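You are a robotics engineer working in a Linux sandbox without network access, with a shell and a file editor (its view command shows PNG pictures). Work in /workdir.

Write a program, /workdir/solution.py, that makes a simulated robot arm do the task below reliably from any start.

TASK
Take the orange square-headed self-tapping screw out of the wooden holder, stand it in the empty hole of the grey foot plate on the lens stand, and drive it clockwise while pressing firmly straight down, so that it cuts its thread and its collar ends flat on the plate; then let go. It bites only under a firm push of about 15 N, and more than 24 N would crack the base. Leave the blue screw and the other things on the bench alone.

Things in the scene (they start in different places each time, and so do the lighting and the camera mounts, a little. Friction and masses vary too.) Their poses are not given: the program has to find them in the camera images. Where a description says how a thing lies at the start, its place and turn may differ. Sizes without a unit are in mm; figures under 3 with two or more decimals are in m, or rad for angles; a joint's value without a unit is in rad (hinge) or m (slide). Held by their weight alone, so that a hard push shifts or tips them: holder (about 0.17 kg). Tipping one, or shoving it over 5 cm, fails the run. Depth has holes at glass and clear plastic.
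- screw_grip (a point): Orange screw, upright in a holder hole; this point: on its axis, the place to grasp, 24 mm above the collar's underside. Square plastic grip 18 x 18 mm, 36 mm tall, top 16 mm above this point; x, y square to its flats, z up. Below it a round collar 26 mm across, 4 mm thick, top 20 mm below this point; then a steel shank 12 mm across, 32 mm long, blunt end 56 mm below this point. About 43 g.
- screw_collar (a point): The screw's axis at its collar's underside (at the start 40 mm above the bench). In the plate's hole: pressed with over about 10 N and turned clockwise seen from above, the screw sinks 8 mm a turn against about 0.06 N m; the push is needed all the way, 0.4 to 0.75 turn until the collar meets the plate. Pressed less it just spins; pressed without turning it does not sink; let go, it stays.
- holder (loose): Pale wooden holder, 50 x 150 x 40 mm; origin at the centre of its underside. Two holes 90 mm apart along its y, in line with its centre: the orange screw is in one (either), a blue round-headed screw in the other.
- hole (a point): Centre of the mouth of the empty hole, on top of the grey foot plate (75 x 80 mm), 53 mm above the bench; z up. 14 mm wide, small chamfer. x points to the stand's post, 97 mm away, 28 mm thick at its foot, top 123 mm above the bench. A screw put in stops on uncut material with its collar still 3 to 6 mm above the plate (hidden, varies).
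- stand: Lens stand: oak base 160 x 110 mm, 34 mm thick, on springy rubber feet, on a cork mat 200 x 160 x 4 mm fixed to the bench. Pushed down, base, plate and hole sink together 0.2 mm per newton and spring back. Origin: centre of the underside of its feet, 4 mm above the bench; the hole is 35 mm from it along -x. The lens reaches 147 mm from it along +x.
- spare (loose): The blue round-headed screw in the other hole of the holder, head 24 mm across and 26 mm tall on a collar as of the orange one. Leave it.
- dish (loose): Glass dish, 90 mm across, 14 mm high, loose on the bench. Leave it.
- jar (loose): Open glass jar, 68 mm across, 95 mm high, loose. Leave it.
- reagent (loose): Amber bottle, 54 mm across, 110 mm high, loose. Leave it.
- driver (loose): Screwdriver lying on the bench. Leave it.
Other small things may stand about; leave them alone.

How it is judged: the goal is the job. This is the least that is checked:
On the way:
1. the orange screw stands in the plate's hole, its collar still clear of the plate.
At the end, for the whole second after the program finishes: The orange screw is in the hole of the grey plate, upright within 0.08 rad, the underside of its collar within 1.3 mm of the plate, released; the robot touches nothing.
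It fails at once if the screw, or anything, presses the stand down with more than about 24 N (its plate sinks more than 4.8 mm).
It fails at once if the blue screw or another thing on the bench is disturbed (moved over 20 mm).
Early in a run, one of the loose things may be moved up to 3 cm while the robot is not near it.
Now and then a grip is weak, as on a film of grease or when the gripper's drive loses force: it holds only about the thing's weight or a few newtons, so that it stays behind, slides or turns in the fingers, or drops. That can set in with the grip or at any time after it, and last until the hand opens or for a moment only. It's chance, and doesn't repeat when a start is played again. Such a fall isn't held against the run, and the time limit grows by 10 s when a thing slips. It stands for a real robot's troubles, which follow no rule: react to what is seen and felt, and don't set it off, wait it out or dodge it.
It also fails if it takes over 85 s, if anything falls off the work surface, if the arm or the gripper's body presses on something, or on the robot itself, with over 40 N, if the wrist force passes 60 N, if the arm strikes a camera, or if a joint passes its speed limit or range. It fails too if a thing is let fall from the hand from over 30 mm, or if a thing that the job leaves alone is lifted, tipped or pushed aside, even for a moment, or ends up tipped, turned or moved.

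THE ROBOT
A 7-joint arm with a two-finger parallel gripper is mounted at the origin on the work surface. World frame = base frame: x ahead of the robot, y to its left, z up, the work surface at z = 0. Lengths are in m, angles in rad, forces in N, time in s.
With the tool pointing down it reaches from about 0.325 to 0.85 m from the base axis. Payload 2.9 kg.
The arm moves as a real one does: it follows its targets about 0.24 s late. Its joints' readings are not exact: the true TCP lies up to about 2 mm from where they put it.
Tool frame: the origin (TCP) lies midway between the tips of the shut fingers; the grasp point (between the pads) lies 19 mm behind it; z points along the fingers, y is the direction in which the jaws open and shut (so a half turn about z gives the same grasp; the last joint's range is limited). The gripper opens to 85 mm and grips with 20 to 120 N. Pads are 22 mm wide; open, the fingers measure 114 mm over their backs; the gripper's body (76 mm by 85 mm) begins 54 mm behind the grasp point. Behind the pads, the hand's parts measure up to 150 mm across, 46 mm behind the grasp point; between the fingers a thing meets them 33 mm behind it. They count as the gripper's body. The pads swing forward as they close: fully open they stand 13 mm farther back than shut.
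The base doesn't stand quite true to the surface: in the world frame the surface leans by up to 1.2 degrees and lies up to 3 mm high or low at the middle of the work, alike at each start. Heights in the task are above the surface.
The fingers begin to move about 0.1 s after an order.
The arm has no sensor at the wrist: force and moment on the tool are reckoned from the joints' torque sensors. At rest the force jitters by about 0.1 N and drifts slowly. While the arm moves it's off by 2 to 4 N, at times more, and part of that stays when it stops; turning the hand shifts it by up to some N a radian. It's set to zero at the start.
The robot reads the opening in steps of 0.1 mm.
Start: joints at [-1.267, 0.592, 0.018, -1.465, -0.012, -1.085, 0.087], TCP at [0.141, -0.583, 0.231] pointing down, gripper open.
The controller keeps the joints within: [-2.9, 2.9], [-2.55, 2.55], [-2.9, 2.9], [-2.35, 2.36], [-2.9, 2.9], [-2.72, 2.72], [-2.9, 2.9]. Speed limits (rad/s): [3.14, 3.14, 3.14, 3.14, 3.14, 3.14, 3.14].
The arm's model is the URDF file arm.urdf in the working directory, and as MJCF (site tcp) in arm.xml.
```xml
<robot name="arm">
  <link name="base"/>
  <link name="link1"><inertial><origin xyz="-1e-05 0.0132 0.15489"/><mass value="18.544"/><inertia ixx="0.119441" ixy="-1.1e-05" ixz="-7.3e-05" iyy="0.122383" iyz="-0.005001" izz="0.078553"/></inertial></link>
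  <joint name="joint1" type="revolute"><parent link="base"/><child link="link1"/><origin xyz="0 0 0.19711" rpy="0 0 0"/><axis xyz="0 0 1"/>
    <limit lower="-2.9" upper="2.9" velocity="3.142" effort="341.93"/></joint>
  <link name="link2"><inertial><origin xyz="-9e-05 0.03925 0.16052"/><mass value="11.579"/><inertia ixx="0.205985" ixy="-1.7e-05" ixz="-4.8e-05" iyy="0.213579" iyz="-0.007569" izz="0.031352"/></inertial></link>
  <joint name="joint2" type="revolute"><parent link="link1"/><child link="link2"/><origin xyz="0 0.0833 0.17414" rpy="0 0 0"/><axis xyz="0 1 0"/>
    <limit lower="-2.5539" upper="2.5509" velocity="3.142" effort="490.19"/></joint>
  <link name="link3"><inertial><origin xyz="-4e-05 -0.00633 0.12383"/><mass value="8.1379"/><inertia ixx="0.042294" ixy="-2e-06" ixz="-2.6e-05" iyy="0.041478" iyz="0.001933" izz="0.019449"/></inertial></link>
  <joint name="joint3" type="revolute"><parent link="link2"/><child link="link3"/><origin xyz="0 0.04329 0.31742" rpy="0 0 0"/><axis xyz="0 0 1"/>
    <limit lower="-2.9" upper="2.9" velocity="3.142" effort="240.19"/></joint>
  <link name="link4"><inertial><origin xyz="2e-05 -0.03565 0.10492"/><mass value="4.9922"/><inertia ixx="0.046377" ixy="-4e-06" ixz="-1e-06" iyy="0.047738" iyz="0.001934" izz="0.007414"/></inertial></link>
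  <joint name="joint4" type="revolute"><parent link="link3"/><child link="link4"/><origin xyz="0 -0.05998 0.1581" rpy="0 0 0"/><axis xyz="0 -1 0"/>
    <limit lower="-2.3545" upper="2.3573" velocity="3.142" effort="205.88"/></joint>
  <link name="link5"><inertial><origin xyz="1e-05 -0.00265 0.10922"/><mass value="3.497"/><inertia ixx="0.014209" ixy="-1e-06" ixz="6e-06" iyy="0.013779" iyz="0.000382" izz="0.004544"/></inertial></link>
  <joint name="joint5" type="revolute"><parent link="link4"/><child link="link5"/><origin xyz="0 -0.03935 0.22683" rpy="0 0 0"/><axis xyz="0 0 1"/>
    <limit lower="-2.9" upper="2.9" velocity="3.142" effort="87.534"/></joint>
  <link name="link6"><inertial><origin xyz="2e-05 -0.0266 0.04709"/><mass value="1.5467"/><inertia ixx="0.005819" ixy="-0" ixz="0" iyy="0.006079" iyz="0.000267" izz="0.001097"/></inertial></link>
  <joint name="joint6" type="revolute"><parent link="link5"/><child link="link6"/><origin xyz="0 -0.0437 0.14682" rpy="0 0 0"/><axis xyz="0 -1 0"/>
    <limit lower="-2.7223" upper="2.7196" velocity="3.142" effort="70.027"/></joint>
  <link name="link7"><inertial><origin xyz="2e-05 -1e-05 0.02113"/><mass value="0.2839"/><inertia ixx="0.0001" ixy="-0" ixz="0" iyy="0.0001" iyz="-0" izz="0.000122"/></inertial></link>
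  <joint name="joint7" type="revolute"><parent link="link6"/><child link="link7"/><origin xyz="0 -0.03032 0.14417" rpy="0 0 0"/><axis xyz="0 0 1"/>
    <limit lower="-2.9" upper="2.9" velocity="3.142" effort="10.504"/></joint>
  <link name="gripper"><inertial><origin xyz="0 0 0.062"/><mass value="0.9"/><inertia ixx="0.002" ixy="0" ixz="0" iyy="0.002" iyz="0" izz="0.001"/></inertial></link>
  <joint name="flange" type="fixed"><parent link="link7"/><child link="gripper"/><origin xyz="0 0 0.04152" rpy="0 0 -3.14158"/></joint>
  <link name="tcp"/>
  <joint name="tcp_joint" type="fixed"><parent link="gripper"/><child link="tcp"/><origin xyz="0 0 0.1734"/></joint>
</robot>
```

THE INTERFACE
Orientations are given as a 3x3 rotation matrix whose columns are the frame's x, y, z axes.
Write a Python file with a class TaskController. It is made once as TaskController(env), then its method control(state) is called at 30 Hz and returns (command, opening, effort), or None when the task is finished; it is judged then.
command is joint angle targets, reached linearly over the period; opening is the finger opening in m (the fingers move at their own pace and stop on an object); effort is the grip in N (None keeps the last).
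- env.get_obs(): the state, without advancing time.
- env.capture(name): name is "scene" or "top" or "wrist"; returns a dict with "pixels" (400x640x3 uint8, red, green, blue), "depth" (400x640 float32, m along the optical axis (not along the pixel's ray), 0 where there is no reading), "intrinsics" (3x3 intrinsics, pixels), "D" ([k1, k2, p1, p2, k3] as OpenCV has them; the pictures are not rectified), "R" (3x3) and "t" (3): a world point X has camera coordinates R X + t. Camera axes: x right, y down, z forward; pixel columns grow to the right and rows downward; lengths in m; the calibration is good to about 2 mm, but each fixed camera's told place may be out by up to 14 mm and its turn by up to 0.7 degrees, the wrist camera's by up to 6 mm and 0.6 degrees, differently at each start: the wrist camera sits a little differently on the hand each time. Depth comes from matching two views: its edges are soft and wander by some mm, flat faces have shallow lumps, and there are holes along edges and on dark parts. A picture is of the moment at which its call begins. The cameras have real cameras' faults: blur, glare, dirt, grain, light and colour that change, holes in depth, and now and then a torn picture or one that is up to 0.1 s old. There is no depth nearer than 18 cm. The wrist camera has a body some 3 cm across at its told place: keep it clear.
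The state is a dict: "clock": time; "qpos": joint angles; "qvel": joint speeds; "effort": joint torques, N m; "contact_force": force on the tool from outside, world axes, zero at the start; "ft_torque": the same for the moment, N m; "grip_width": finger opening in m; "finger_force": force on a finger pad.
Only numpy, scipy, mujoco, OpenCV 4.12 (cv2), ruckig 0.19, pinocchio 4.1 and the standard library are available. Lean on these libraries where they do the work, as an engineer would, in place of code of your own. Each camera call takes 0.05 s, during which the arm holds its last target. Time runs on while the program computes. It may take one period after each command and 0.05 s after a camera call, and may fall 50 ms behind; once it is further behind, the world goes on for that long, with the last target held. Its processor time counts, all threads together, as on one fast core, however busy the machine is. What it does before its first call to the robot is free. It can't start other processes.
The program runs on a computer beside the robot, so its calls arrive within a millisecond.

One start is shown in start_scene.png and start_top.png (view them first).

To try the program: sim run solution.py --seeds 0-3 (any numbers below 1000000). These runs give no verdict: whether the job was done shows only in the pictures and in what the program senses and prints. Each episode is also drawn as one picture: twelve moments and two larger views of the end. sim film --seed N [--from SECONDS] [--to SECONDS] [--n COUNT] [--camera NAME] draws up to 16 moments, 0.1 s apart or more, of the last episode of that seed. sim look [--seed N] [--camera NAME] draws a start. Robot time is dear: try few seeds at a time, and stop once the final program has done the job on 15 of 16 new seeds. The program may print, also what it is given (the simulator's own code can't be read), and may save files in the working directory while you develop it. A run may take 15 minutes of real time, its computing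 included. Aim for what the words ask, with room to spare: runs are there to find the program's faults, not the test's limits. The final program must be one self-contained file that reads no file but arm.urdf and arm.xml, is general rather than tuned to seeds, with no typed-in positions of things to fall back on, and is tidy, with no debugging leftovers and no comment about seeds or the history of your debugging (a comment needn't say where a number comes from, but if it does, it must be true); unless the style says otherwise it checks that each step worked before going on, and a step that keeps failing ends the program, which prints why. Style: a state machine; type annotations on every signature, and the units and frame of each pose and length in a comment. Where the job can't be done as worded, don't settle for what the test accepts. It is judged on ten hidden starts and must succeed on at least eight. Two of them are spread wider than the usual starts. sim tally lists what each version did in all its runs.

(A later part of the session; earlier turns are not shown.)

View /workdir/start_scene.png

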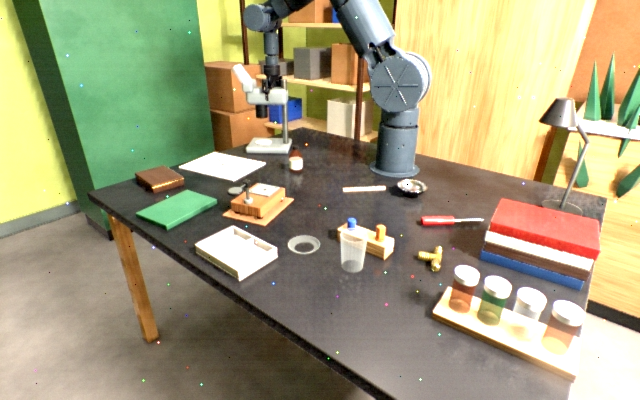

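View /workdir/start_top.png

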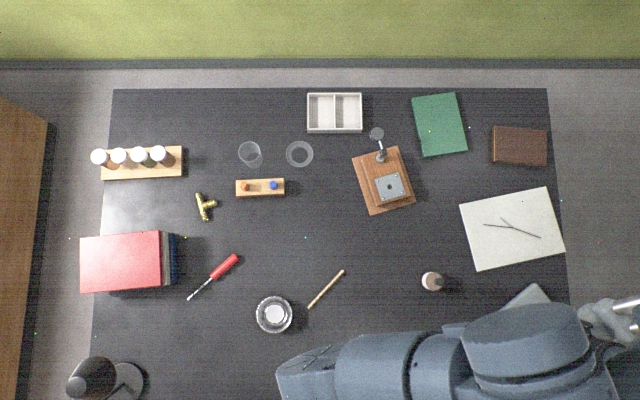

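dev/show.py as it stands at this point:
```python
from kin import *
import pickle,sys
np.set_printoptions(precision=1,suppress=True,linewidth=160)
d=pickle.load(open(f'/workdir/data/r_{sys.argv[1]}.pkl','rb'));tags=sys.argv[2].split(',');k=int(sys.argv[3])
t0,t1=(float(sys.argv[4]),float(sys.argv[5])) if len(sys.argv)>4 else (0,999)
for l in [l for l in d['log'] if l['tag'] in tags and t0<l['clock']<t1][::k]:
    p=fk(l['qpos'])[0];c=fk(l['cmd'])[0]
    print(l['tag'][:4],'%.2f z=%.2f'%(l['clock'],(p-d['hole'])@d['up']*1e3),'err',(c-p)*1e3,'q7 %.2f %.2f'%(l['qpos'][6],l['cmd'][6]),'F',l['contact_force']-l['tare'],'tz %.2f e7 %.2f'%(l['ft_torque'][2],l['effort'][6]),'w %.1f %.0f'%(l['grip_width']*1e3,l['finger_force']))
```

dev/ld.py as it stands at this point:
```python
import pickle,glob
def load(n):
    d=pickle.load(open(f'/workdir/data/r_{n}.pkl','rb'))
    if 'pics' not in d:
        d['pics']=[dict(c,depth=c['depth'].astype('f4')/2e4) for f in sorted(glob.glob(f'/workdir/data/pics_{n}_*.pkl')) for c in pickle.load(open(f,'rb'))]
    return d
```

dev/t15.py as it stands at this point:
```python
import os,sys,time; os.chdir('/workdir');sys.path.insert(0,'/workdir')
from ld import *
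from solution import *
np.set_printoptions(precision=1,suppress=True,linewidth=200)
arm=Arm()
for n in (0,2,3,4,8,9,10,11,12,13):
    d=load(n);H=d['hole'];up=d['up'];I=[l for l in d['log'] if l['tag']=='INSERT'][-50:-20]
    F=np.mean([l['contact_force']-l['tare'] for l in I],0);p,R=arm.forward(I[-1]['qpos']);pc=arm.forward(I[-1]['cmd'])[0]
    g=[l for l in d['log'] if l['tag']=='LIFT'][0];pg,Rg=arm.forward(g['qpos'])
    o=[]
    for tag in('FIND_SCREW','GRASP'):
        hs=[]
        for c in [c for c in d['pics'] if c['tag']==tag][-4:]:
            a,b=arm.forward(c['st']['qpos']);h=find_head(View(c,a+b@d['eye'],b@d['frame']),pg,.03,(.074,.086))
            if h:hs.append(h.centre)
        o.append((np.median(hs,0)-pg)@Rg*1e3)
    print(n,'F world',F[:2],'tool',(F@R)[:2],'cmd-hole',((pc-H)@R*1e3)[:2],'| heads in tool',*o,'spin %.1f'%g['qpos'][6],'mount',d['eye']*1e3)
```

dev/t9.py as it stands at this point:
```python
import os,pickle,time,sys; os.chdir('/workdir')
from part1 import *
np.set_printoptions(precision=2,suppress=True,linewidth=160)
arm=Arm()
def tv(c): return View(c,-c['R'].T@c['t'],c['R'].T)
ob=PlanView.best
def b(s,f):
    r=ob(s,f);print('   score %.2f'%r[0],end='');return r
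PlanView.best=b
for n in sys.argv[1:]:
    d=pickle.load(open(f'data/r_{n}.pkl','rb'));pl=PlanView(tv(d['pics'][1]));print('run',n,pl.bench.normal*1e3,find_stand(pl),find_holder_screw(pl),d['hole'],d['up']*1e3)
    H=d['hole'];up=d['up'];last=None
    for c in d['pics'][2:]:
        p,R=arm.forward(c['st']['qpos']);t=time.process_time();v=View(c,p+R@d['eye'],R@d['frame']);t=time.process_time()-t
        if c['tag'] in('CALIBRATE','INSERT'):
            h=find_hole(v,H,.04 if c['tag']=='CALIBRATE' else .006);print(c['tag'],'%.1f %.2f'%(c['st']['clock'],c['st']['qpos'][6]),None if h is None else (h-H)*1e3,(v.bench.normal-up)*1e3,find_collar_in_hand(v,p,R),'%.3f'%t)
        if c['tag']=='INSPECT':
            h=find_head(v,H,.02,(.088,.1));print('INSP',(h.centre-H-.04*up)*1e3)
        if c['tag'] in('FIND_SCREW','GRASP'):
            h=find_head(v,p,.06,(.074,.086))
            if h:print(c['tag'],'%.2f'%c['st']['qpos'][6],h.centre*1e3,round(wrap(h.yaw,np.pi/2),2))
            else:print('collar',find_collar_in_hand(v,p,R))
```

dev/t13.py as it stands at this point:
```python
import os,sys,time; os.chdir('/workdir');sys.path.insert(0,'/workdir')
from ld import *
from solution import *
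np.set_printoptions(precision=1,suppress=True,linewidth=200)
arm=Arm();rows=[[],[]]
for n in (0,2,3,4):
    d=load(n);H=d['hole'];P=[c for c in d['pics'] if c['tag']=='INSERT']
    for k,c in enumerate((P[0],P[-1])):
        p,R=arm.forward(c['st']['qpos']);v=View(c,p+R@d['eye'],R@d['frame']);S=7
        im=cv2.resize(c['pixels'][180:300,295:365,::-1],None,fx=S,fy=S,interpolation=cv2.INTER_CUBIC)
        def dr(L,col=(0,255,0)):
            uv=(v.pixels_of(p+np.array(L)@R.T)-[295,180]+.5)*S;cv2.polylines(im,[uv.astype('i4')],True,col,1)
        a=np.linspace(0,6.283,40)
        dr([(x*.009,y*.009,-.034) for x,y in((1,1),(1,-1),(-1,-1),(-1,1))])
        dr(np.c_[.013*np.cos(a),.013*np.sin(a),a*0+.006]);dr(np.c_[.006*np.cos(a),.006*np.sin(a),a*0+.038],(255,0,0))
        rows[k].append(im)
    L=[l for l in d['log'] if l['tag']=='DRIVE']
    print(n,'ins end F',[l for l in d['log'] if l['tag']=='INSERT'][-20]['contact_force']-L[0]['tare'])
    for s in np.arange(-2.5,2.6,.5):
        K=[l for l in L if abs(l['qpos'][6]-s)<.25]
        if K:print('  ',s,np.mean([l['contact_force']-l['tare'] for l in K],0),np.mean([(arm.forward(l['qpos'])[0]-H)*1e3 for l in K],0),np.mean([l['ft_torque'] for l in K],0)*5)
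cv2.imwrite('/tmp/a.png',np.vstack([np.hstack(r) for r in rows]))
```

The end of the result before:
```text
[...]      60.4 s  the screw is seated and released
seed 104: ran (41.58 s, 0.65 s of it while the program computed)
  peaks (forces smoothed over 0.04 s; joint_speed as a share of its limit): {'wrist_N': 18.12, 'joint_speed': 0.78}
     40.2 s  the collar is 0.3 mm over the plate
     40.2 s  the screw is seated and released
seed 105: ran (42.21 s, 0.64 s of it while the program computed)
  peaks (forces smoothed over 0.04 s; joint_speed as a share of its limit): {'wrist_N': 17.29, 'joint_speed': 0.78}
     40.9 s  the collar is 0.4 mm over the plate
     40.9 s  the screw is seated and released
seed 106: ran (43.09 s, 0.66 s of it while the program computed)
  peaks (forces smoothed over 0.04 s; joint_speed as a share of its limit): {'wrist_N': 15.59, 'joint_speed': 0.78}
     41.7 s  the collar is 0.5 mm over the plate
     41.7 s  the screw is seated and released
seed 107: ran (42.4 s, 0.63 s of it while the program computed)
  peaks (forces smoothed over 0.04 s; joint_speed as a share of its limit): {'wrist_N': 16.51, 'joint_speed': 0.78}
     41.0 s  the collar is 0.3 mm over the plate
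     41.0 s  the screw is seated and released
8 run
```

```bash
cd /workdir; sim film --seed 103 --from 18 --to 40 --n 12 --camera wrist; cat dev/logged.py > dev/ins.py; cat >> dev/ins.py <<'E'

_L=TaskController
class TaskController(_L):
    def insert(s):
        yield from _L.insert(s)
        raise TaskFailed('end of test')
E
sim run dev/ins.py --seeds 103
```

```text
picture: /workdir/pics/part_2_103.png
seed 103: ran (41.87 s, 0.67 s of it while the program computed)
  peaks (forces smoothed over 0.04 s; joint_speed as a share of its limit): {'wrist_N': 11.21, 'joint_speed': 0.78}
  printed:
      0.1 s  SURVEY
      0.9 s  CALIBRATE
     11.0 s  FIND_SCREW
     13.4 s  GRASP
     18.5 s  LIFT
     20.3 s  CARRY
     24.0 s  INSERT
     27.7 s  the screw stands on the hole's rim
     31.2 s  the screw stands on the hole's rim
     34.3 s  the screw stands on the hole's rim
     40.6 s  the screw is in the hole but needs a new grip
     40.6 s  giving up in INSERT: end of test
    log 18
seed 103 drawn, picture: /workdir/pics/film_35_103.png
1 run
```

```bash
cd /workdir/dev; python3 show.py 18 GRASP,LIFT 5 16 20.5; python3 show.py 18 INSERT 4 25 28; python3 show.py 18 INSERT 8 36 41; sed -i 's/for n in (0,2,3,4,8,9,10,11,12,13):/for n in (18,):/' t15.py; python3 t15.py; sed -i "s/d=pickle.load(open(f'data\/r_{n}.pkl','rb'))/from ld import load; d=load(n)/" t9.py; python3 t9.py 18 | head -28; sed -i 's/for n in (0,2,3,4):/for n in (18,13,11,9):/; /L=\[l for/,/if K:print/d' t13.py; python3 t13.py
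```

View /tmp/a.png

```text
GRAS 16.03 z=41.82 err [ 2.   0.8 -9.3] q7 -1.43 -1.42 F [ 1.6 -0.2  0.6] tz 0.29 e7 1.07 w 40.0 0
GRAS 16.20 z=35.00 err [  0.7   0.5 -10.6] q7 -1.42 -1.42 F [1.2 0.4 1.9] tz 0.36 e7 1.15 w 40.0 0
GRAS 16.37 z=29.82 err [ -0.4  -0.2 -13.5] q7 -1.42 -1.42 F [ 0.9 -0.3  2.5] tz 0.32 e7 1.17 w 40.0 0
GRAS 16.53 z=21.23 err [  0.1  -0.1 -13.1] q7 -1.42 -1.42 F [ 0.9 -0.1  2.4] tz 0.37 e7 1.20 w 40.0 0
GRAS 16.70 z=12.88 err [  0.2  -0.2 -12.8] q7 -1.42 -1.42 F [ 0.1 -0.6  3.2] tz 0.38 e7 1.22 w 40.0 0
GRAS 16.87 z=4.86 err [  0.2  -0.4 -10.6] q7 -1.42 -1.42 F [ 0.1 -0.7  2.4] tz 0.32 e7 1.15 w 40.0 0
GRAS 17.03 z=-2.52 err [ 0.5 -0.3 -3.2] q7 -1.42 -1.42 F [-0.1 -0.9  1.2] tz 0.33 e7 1.13 w 40.0 0
GRAS 17.20 z=-5.00 err [ 0.   0.4 -0.7] q7 -1.42 -1.42 F [ 0.6 -0.8  1.3] tz 0.32 e7 1.15 w 40.0 0
GRAS 17.37 z=-5.11 err [-0.4  0.3 -0.6] q7 -1.42 -1.42 F [ 0.8 -0.7  1.2] tz 0.31 e7 1.12 w 40.0 0
GRAS 17.53 z=-5.41 err [-0.3  0.3 -0.3] q7 -1.42 -1.42 F [ 0.5 -0.4  1.3] tz 0.34 e7 1.16 w 40.0 0
GRAS 17.70 z=-5.63 err [-0.2  0.3 -0.1] q7 -1.42 -1.42 F [0.1 0.1 0. ] tz 0.36 e7 1.20 w 40.0 0
GRAS 17.87 z=-5.69 err [-0.1  0.3 -0. ] q7 -1.42 -1.42 F [ 0.2  0.3 -0.2] tz 0.35 e7 1.21 w 31.6 0
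GRAS 18.03 z=-5.70 err [-0.1  0.3 -0. ] q7 -1.42 -1.42 F [0.3 0.3 0.1] tz 0.36 e7 1.17 w 20.1 0
GRAS 18.20 z=-5.60 err [-0.2  0.3 -0.1] q7 -1.42 -1.42 F [0.1 0.3 0.8] tz 0.37 e7 1.19 w 17.3 49
GRAS 18.37 z=-5.61 err [-0.2  0.3 -0.1] q7 -1.42 -1.42 F [0.2 0.5 1.7] tz 0.34 e7 1.17 w 17.3 49
LIFT 18.53 z=-5.61 err [-0.2  0.3 -0. ] q7 -1.42 -1.42 F [0.1 0.5 1.4] tz 0.34 e7 1.19 w 17.3 49
LIFT 18.70 z=-5.61 err [-0.3  0.3  5.3] q7 -1.42 -1.42 F [0.2 0.3 1.5] tz 0.35 e7 1.18 w 17.3 49
LIFT 18.87 z=-5.38 err [ 0.5  0.8 11.4] q7 -1.42 -1.42 F [ 0.5  0.7 -1. ] tz 0.39 e7 1.19 w 17.3 49
LIFT 19.03 z=1.55 err [ 1.5  1.6 10.8] q7 -1.42 -1.42 F [-0.3  0.5 -1.7] tz 0.46 e7 1.29 w 17.3 49
LIFT 19.20 z=9.69 err [-0.3  0.4  4.6] q7 -1.42 -1.42 F [1.2 1.7 0.4] tz 0.46 e7 1.29 w 17.3 49
LIFT 19.37 z=13.81 err [-0.3 -0.6  0.5] q7 -1.42 -1.42 F [0.2 1.6 0.4] tz 0.51 e7 1.33 w 17.3 49
LIFT 19.53 z=14.12 err [ 0.1 -0.4  0.2] q7 -1.42 -1.42 F [ 0.2  1.4 -0.2] tz 0.51 e7 1.35 w 17.3 49
LIFT 19.80 z=14.18 err [ 0.2 -0.3  0.7] q7 -1.42 -1.42 F [ 0.3  1.4 -0.1] tz 0.49 e7 1.32 w 17.3 49
LIFT 19.97 z=14.24 err [ 0.3 -0.1  9.3] q7 -1.42 -1.42 F [ 0.6  1.6 -0.3] tz 0.50 e7 1.32 w 17.3 49
LIFT 20.13 z=19.26 err [ 0.2  0.2 13.6] q7 -1.42 -1.42 F [ 0.8  0.4 -0.7] tz 0.33 e7 1.15 w 17.3 49
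INSE 25.03 z=52.61 err [ 0.5  0.1 -8.6] q7 -2.80 -2.80 F [-0.3 -0.9  2.1] tz 0.47 e7 -0.36 w 17.3 49
INSE 25.17 z=46.68 err [ 0.3 -0.5 -2.6] q7 -2.80 -2.80 F [-0.3 -0.3  2.2] tz 0.51 e7 -0.29 w 17.3 49
INSE 25.30 z=44.81 err [-0.  -0.3 -0.8] q7 -2.80 -2.80 F [-0.5 -0.3  2.2] tz 0.53 e7 -0.30 w 17.3 49
INSE 25.43 z=44.63 err [-0.5 -0.2 -0.6] q7 -2.80 -2.80 F [-0.5 -0.2  2.1] tz 0.53 e7 -0.25 w 17.3 49
INSE 25.57 z=44.43 err [-0.5 -0.2 -0.4] q7 -2.80 -2.80 F [-0.5  0.3  2. ] tz 0.57 e7 -0.25 w 17.3 49
INSE 25.70 z=44.16 err [-0.4 -0.3 -0.1] q7 -2.80 -2.80 F [-0.5  0.3  1.7] tz 0.56 e7 -0.25 w 17.3 49
INSE 25.83 z=44.03 err [-0.4 -0.3 -0. ] q7 -2.80 -2.80 F [-0.5  0.3  1.9] tz 0.57 e7 -0.23 w 17.3 49
INSE 25.97 z=43.98 err [-0.3 -0.3 -0.6] q7 -2.80 -2.80 F [ 0.1  0.  -0.1] tz 0.57 e7 -0.24 w 17.3 49
INSE 26.10 z=43.86 err [-0.3 -0.3 -1.6] q7 -2.80 -2.80 F [-0.2  0.2  0. ] tz 0.59 e7 -0.20 w 17.3 49
INSE 26.23 z=43.18 err [-0.4 -0.4 -2. ] q7 -2.80 -2.80 F [ 0.2  0.1 -0.1] tz 0.54 e7 -0.26 w 17.3 49
INSE 26.37 z=42.11 err [-0.3 -0.5 -2. ] q7 -2.80 -2.80 F [ 0.1  0.5 -0.3] tz 0.59 e7 -0.26 w 17.3 49
INSE 26.50 z=41.02 err [-0.3 -0.5 -2. ] q7 -2.80 -2.80 F [ 0.3  0.2 -0.1] tz 0.53 e7 -0.29 w 17.3 49
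INSE 26.63 z=40.01 err [-0.3 -0.2 -2.1] q7 -2.80 -2.80 F [ 0.1 -0.2 -0.1] tz 0.53 e7 -0.31 w 17.3 49
INSE 26.77 z=38.92 err [-0.3 -0.3 -2.1] q7 -2.80 -2.80 F [-0.3 -0.2 -0.7] tz 0.62 e7 -0.18 w 17.3 49
INSE 26.90 z=37.81 err [-0.3 -0.3 -2.1] q7 -2.80 -2.80 F [-0.2 -0.3 -0.7] tz 0.59 e7 -0.25 w 17.3 49
INSE 27.03 z=36.78 err [-0.3 -0.3 -2.2] q7 -2.80 -2.80 F [-0.7  0.   0.4] tz 0.62 e7 -0.18 w 17.3 49
INSE 27.17 z=35.73 err [-0.2 -0.1 -2.3] q7 -2.80 -2.80 F [-1.3 -1.4  0.6] tz 0.63 e7 -0.19 w 17.3 49
INSE 27.30 z=34.59 err [-0.2 -0.1 -2.3] q7 -2.80 -2.80 F [-1.1 -2.   1.3] tz 0.57 e7 -0.21 w 17.3 49
INSE 27.43 z=33.63 err [-0.3 -0.1 -2.1] q7 -2.80 -2.80 F [-1.1 -1.6  4.6] tz 0.50 e7 -0.28 w 17.3 49
INSE 27.67 z=31.82 err [-0.4  0.4 -0.1] q7 -2.80 -2.80 F [-1.8 -5.4 -1.7] tz 0.65 e7 -0.12 w 17.3 49
INSE 27.80 z=31.64 err [-0.4  0.5  4.1] q7 -2.80 -2.80 F [-1.6 -6.1 -1.4] tz 0.58 e7 -0.20 w 17.3 49
INSE 27.93 z=31.64 err [-0.5  0.5  9.1] q7 -2.80 -2.80 F [-1.8 -6.4 -1.6] tz 0.57 e7 -0.20 w 17.3 49
INSE 36.03 z=46.99 err [-0.8 -0.1 -1. ] q7 -2.80 -2.80 F [-0.4 -0.  -0.3] tz 0.45 e7 -0.38 w 17.3 50
INSE 36.30 z=46.99 err [-0.8 -0.1 -1. ] q7 -2.80 -2.80 F [-0.6 -0.1 -0.2] tz 0.45 e7 -0.37 w 17.3 50
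INSE 36.57 z=46.67 err [-0.7 -0.2 -2.7] q7 -2.80 -2.80 F [ 0.1  0.1 -0.1] tz 0.46 e7 -0.37 w 17.3 50
INSE 36.83 z=43.94 err [ 0.6 -0.9 -2.2] q7 -2.80 -2.80 F [-0.9  0.5 -0. ] tz 0.59 e7 -0.24 w 17.3 50
INSE 37.10 z=42.10 err [-0.3 -0.6 -2.6] q7 -2.80 -2.80 F [0.3 0.1 0.6] tz 0.44 e7 -0.40 w 17.3 50
INSE 37.37 z=40.06 err [-1.9  0.1 -2.8] q7 -2.80 -2.80 F [-0.3  0.9  1.1] tz 0.54 e7 -0.29 w 17.3 50
INSE 37.63 z=37.71 err [-1.8  0.1 -2.7] q7 -2.80 -2.80 F [0.1 0.9 1.4] tz 0.55 e7 -0.27 w 17.3 50
INSE 37.90 z=35.08 err [-0.1 -0.1 -2.3] q7 -2.80 -2.80 F [0.1 0.9 1.3] tz 0.46 e7 -0.38 w 17.3 50
INSE 38.17 z=32.78 err [ 0.1 -0.4 -2.3] q7 -2.80 -2.80 F [0.1 0.8 1.9] tz 0.44 e7 -0.42 w 17.3 50
INSE 38.43 z=30.41 err [ 0.2 -0.  -3.9] q7 -2.80 -2.80 F [-0.9  1.5  2.4] tz 0.57 e7 -0.27 w 17.3 50
INSE 38.70 z=26.46 err [ 0.2 -0.1 -4. ] q7 -2.80 -2.80 F [-0.6  1.1  1.9] tz 0.52 e7 -0.32 w 17.3 50
INSE 38.97 z=22.51 err [ 0.1 -0.1 -4. ] q7 -2.80 -2.80 F [-1.6  1.5  1.3] tz 0.67 e7 -0.17 w 17.3 50
INSE 39.23 z=18.50 err [ 0.4  0.4 -2.6] q7 -2.80 -2.80 F [-0.9  1.8  1.4] tz 0.56 e7 -0.28 w 17.3 50
INSE 39.50 z=15.94 err [ 0.4  0.4 -2. ] q7 -2.80 -2.80 F [-0.3  2.1  1.3] tz 0.50 e7 -0.34 w 17.3 50
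INSE 39.77 z=14.02 err [ 0.4  0.4 -2.1] q7 -2.80 -2.80 F [-0.1  2.   1.4] tz 0.42 e7 -0.45 w 17.3 50
INSE 40.03 z=12.00 err [ 0.4  0.4 -2. ] q7 -2.80 -2.80 F [0.3 2.3 1.4] tz 0.38 e7 -0.46 w 17.3 50
INSE 40.30 z=10.11 err [ 0.4  0.4 -2.1] q7 -2.80 -2.80 F [-0.3  3.   3.6] tz 0.44 e7 -0.43 w 17.3 50
18 F world [-0.6  1.7] tool [1.6 0.8] cmd-hole [-2.9 -0.3] | heads in tool [  0.3  -0.2 -33.9] [  0.3  -0.1 -33.9] spin -1.4 mount [  76.   -15.4 -142.1]
   score 1.41   score 1.64run 18 [-15.38   2.99 999.88] (array([ 0.42, -0.25,  0.04]), array([0.97, 0.26, 0.  ])) [0.54 0.23 0.07] [ 0.41 -0.27  0.06] [ -9.64  14.61 999.85]
CALIBRATE 4.5 2.10 [-0.26  0.15 -0.03] [-0.16 -0.25  0.  ] 0.004 0.020
CALIBRATE 4.6 2.10 [-0.22  0.13 -0.07] [-0.3  -0.79  0.01] 0.004 0.019
CALIBRATE 6.3 2.10 [ 0.02 -0.17  0.03] [ 0.03  0.17 -0.  ] 0.005500000000000001 0.019
CALIBRATE 6.4 2.10 [ 0.02 -0.15  0.03] [ 0.03  0.04 -0.  ] None 0.018
CALIBRATE 8.3 0.00 [-0.14  0.03  0.03] [-0.13 -0.26  0.  ] None 0.018
CALIBRATE 8.4 0.00 [-0.13  0.02  0.06] [ 0.06  0.08 -0.  ] None 0.030
CALIBRATE 10.8 -2.10 [ 0.12  0.09 -0.01] [ 0.08 -0.24  0.  ] None 0.030
CALIBRATE 10.9 -2.10 [0.12 0.1  0.  ] [ 0.04 -0.06  0.  ] None 0.030
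FIND_SCREW -1.60 [544.1  209.18  77.65] 0.35
FIND_SCREW -1.60 [544.19 208.87  77.5 ] 0.37
FIND_SCREW -1.60 [544.2  209.26  77.7 ] 0.39
GRASP -1.44 [544.23 209.22  77.7 ] 0.34
GRASP -1.44 [544.27 209.44  77.65] 0.32
GRASP -1.44 [544.31 209.11  77.62] 0.3
INSERT 24.0 -2.80 [0.28 0.17 0.  ] [0.11 0.   0.  ] 0.007500000000000003 0.018
INSERT 24.1 -2.80 [0.26 0.19 0.02] [-0.15  0.01 -0.  ] 0.007500000000000003 0.018
INSERT 24.1 -2.80 [0.29 0.19 0.04] [-0.09 -0.2   0.  ] 0.007500000000000003 0.030
INSERT 24.2 -2.80 [0.28 0.17 0.04] [-0.12  0.14 -0.  ] 0.007500000000000003 0.018
INSERT 27.5 -2.80 None [ 0.07 -0.07  0.  ] 0.008500000000000004 0.030
INSERT 27.6 -2.80 None [ 0.08  0.13 -0.  ] 0.008500000000000004 0.018
INSERT 31.1 -2.80 None [-0.05 -0.   -0.  ] 0.007500000000000003 0.030
INSERT 31.1 -2.80 None [-0.05  0.14 -0.  ] 0.007500000000000003 0.018
INSERT 34.1 -2.80 None [ 0.19 -0.28  0.01] 0.008000000000000004 0.018
INSERT 34.2 -2.80 None [ 0.12  0.11 -0.  ] 0.008500000000000004 0.030
INSERT 40.4 -2.80 None [ 0.   0.1 -0. ] 0.009000000000000005 0.027
INSERT 40.5 -2.80 None [-0.67  0.14 -0.01] 0.009000000000000005 0.017
```

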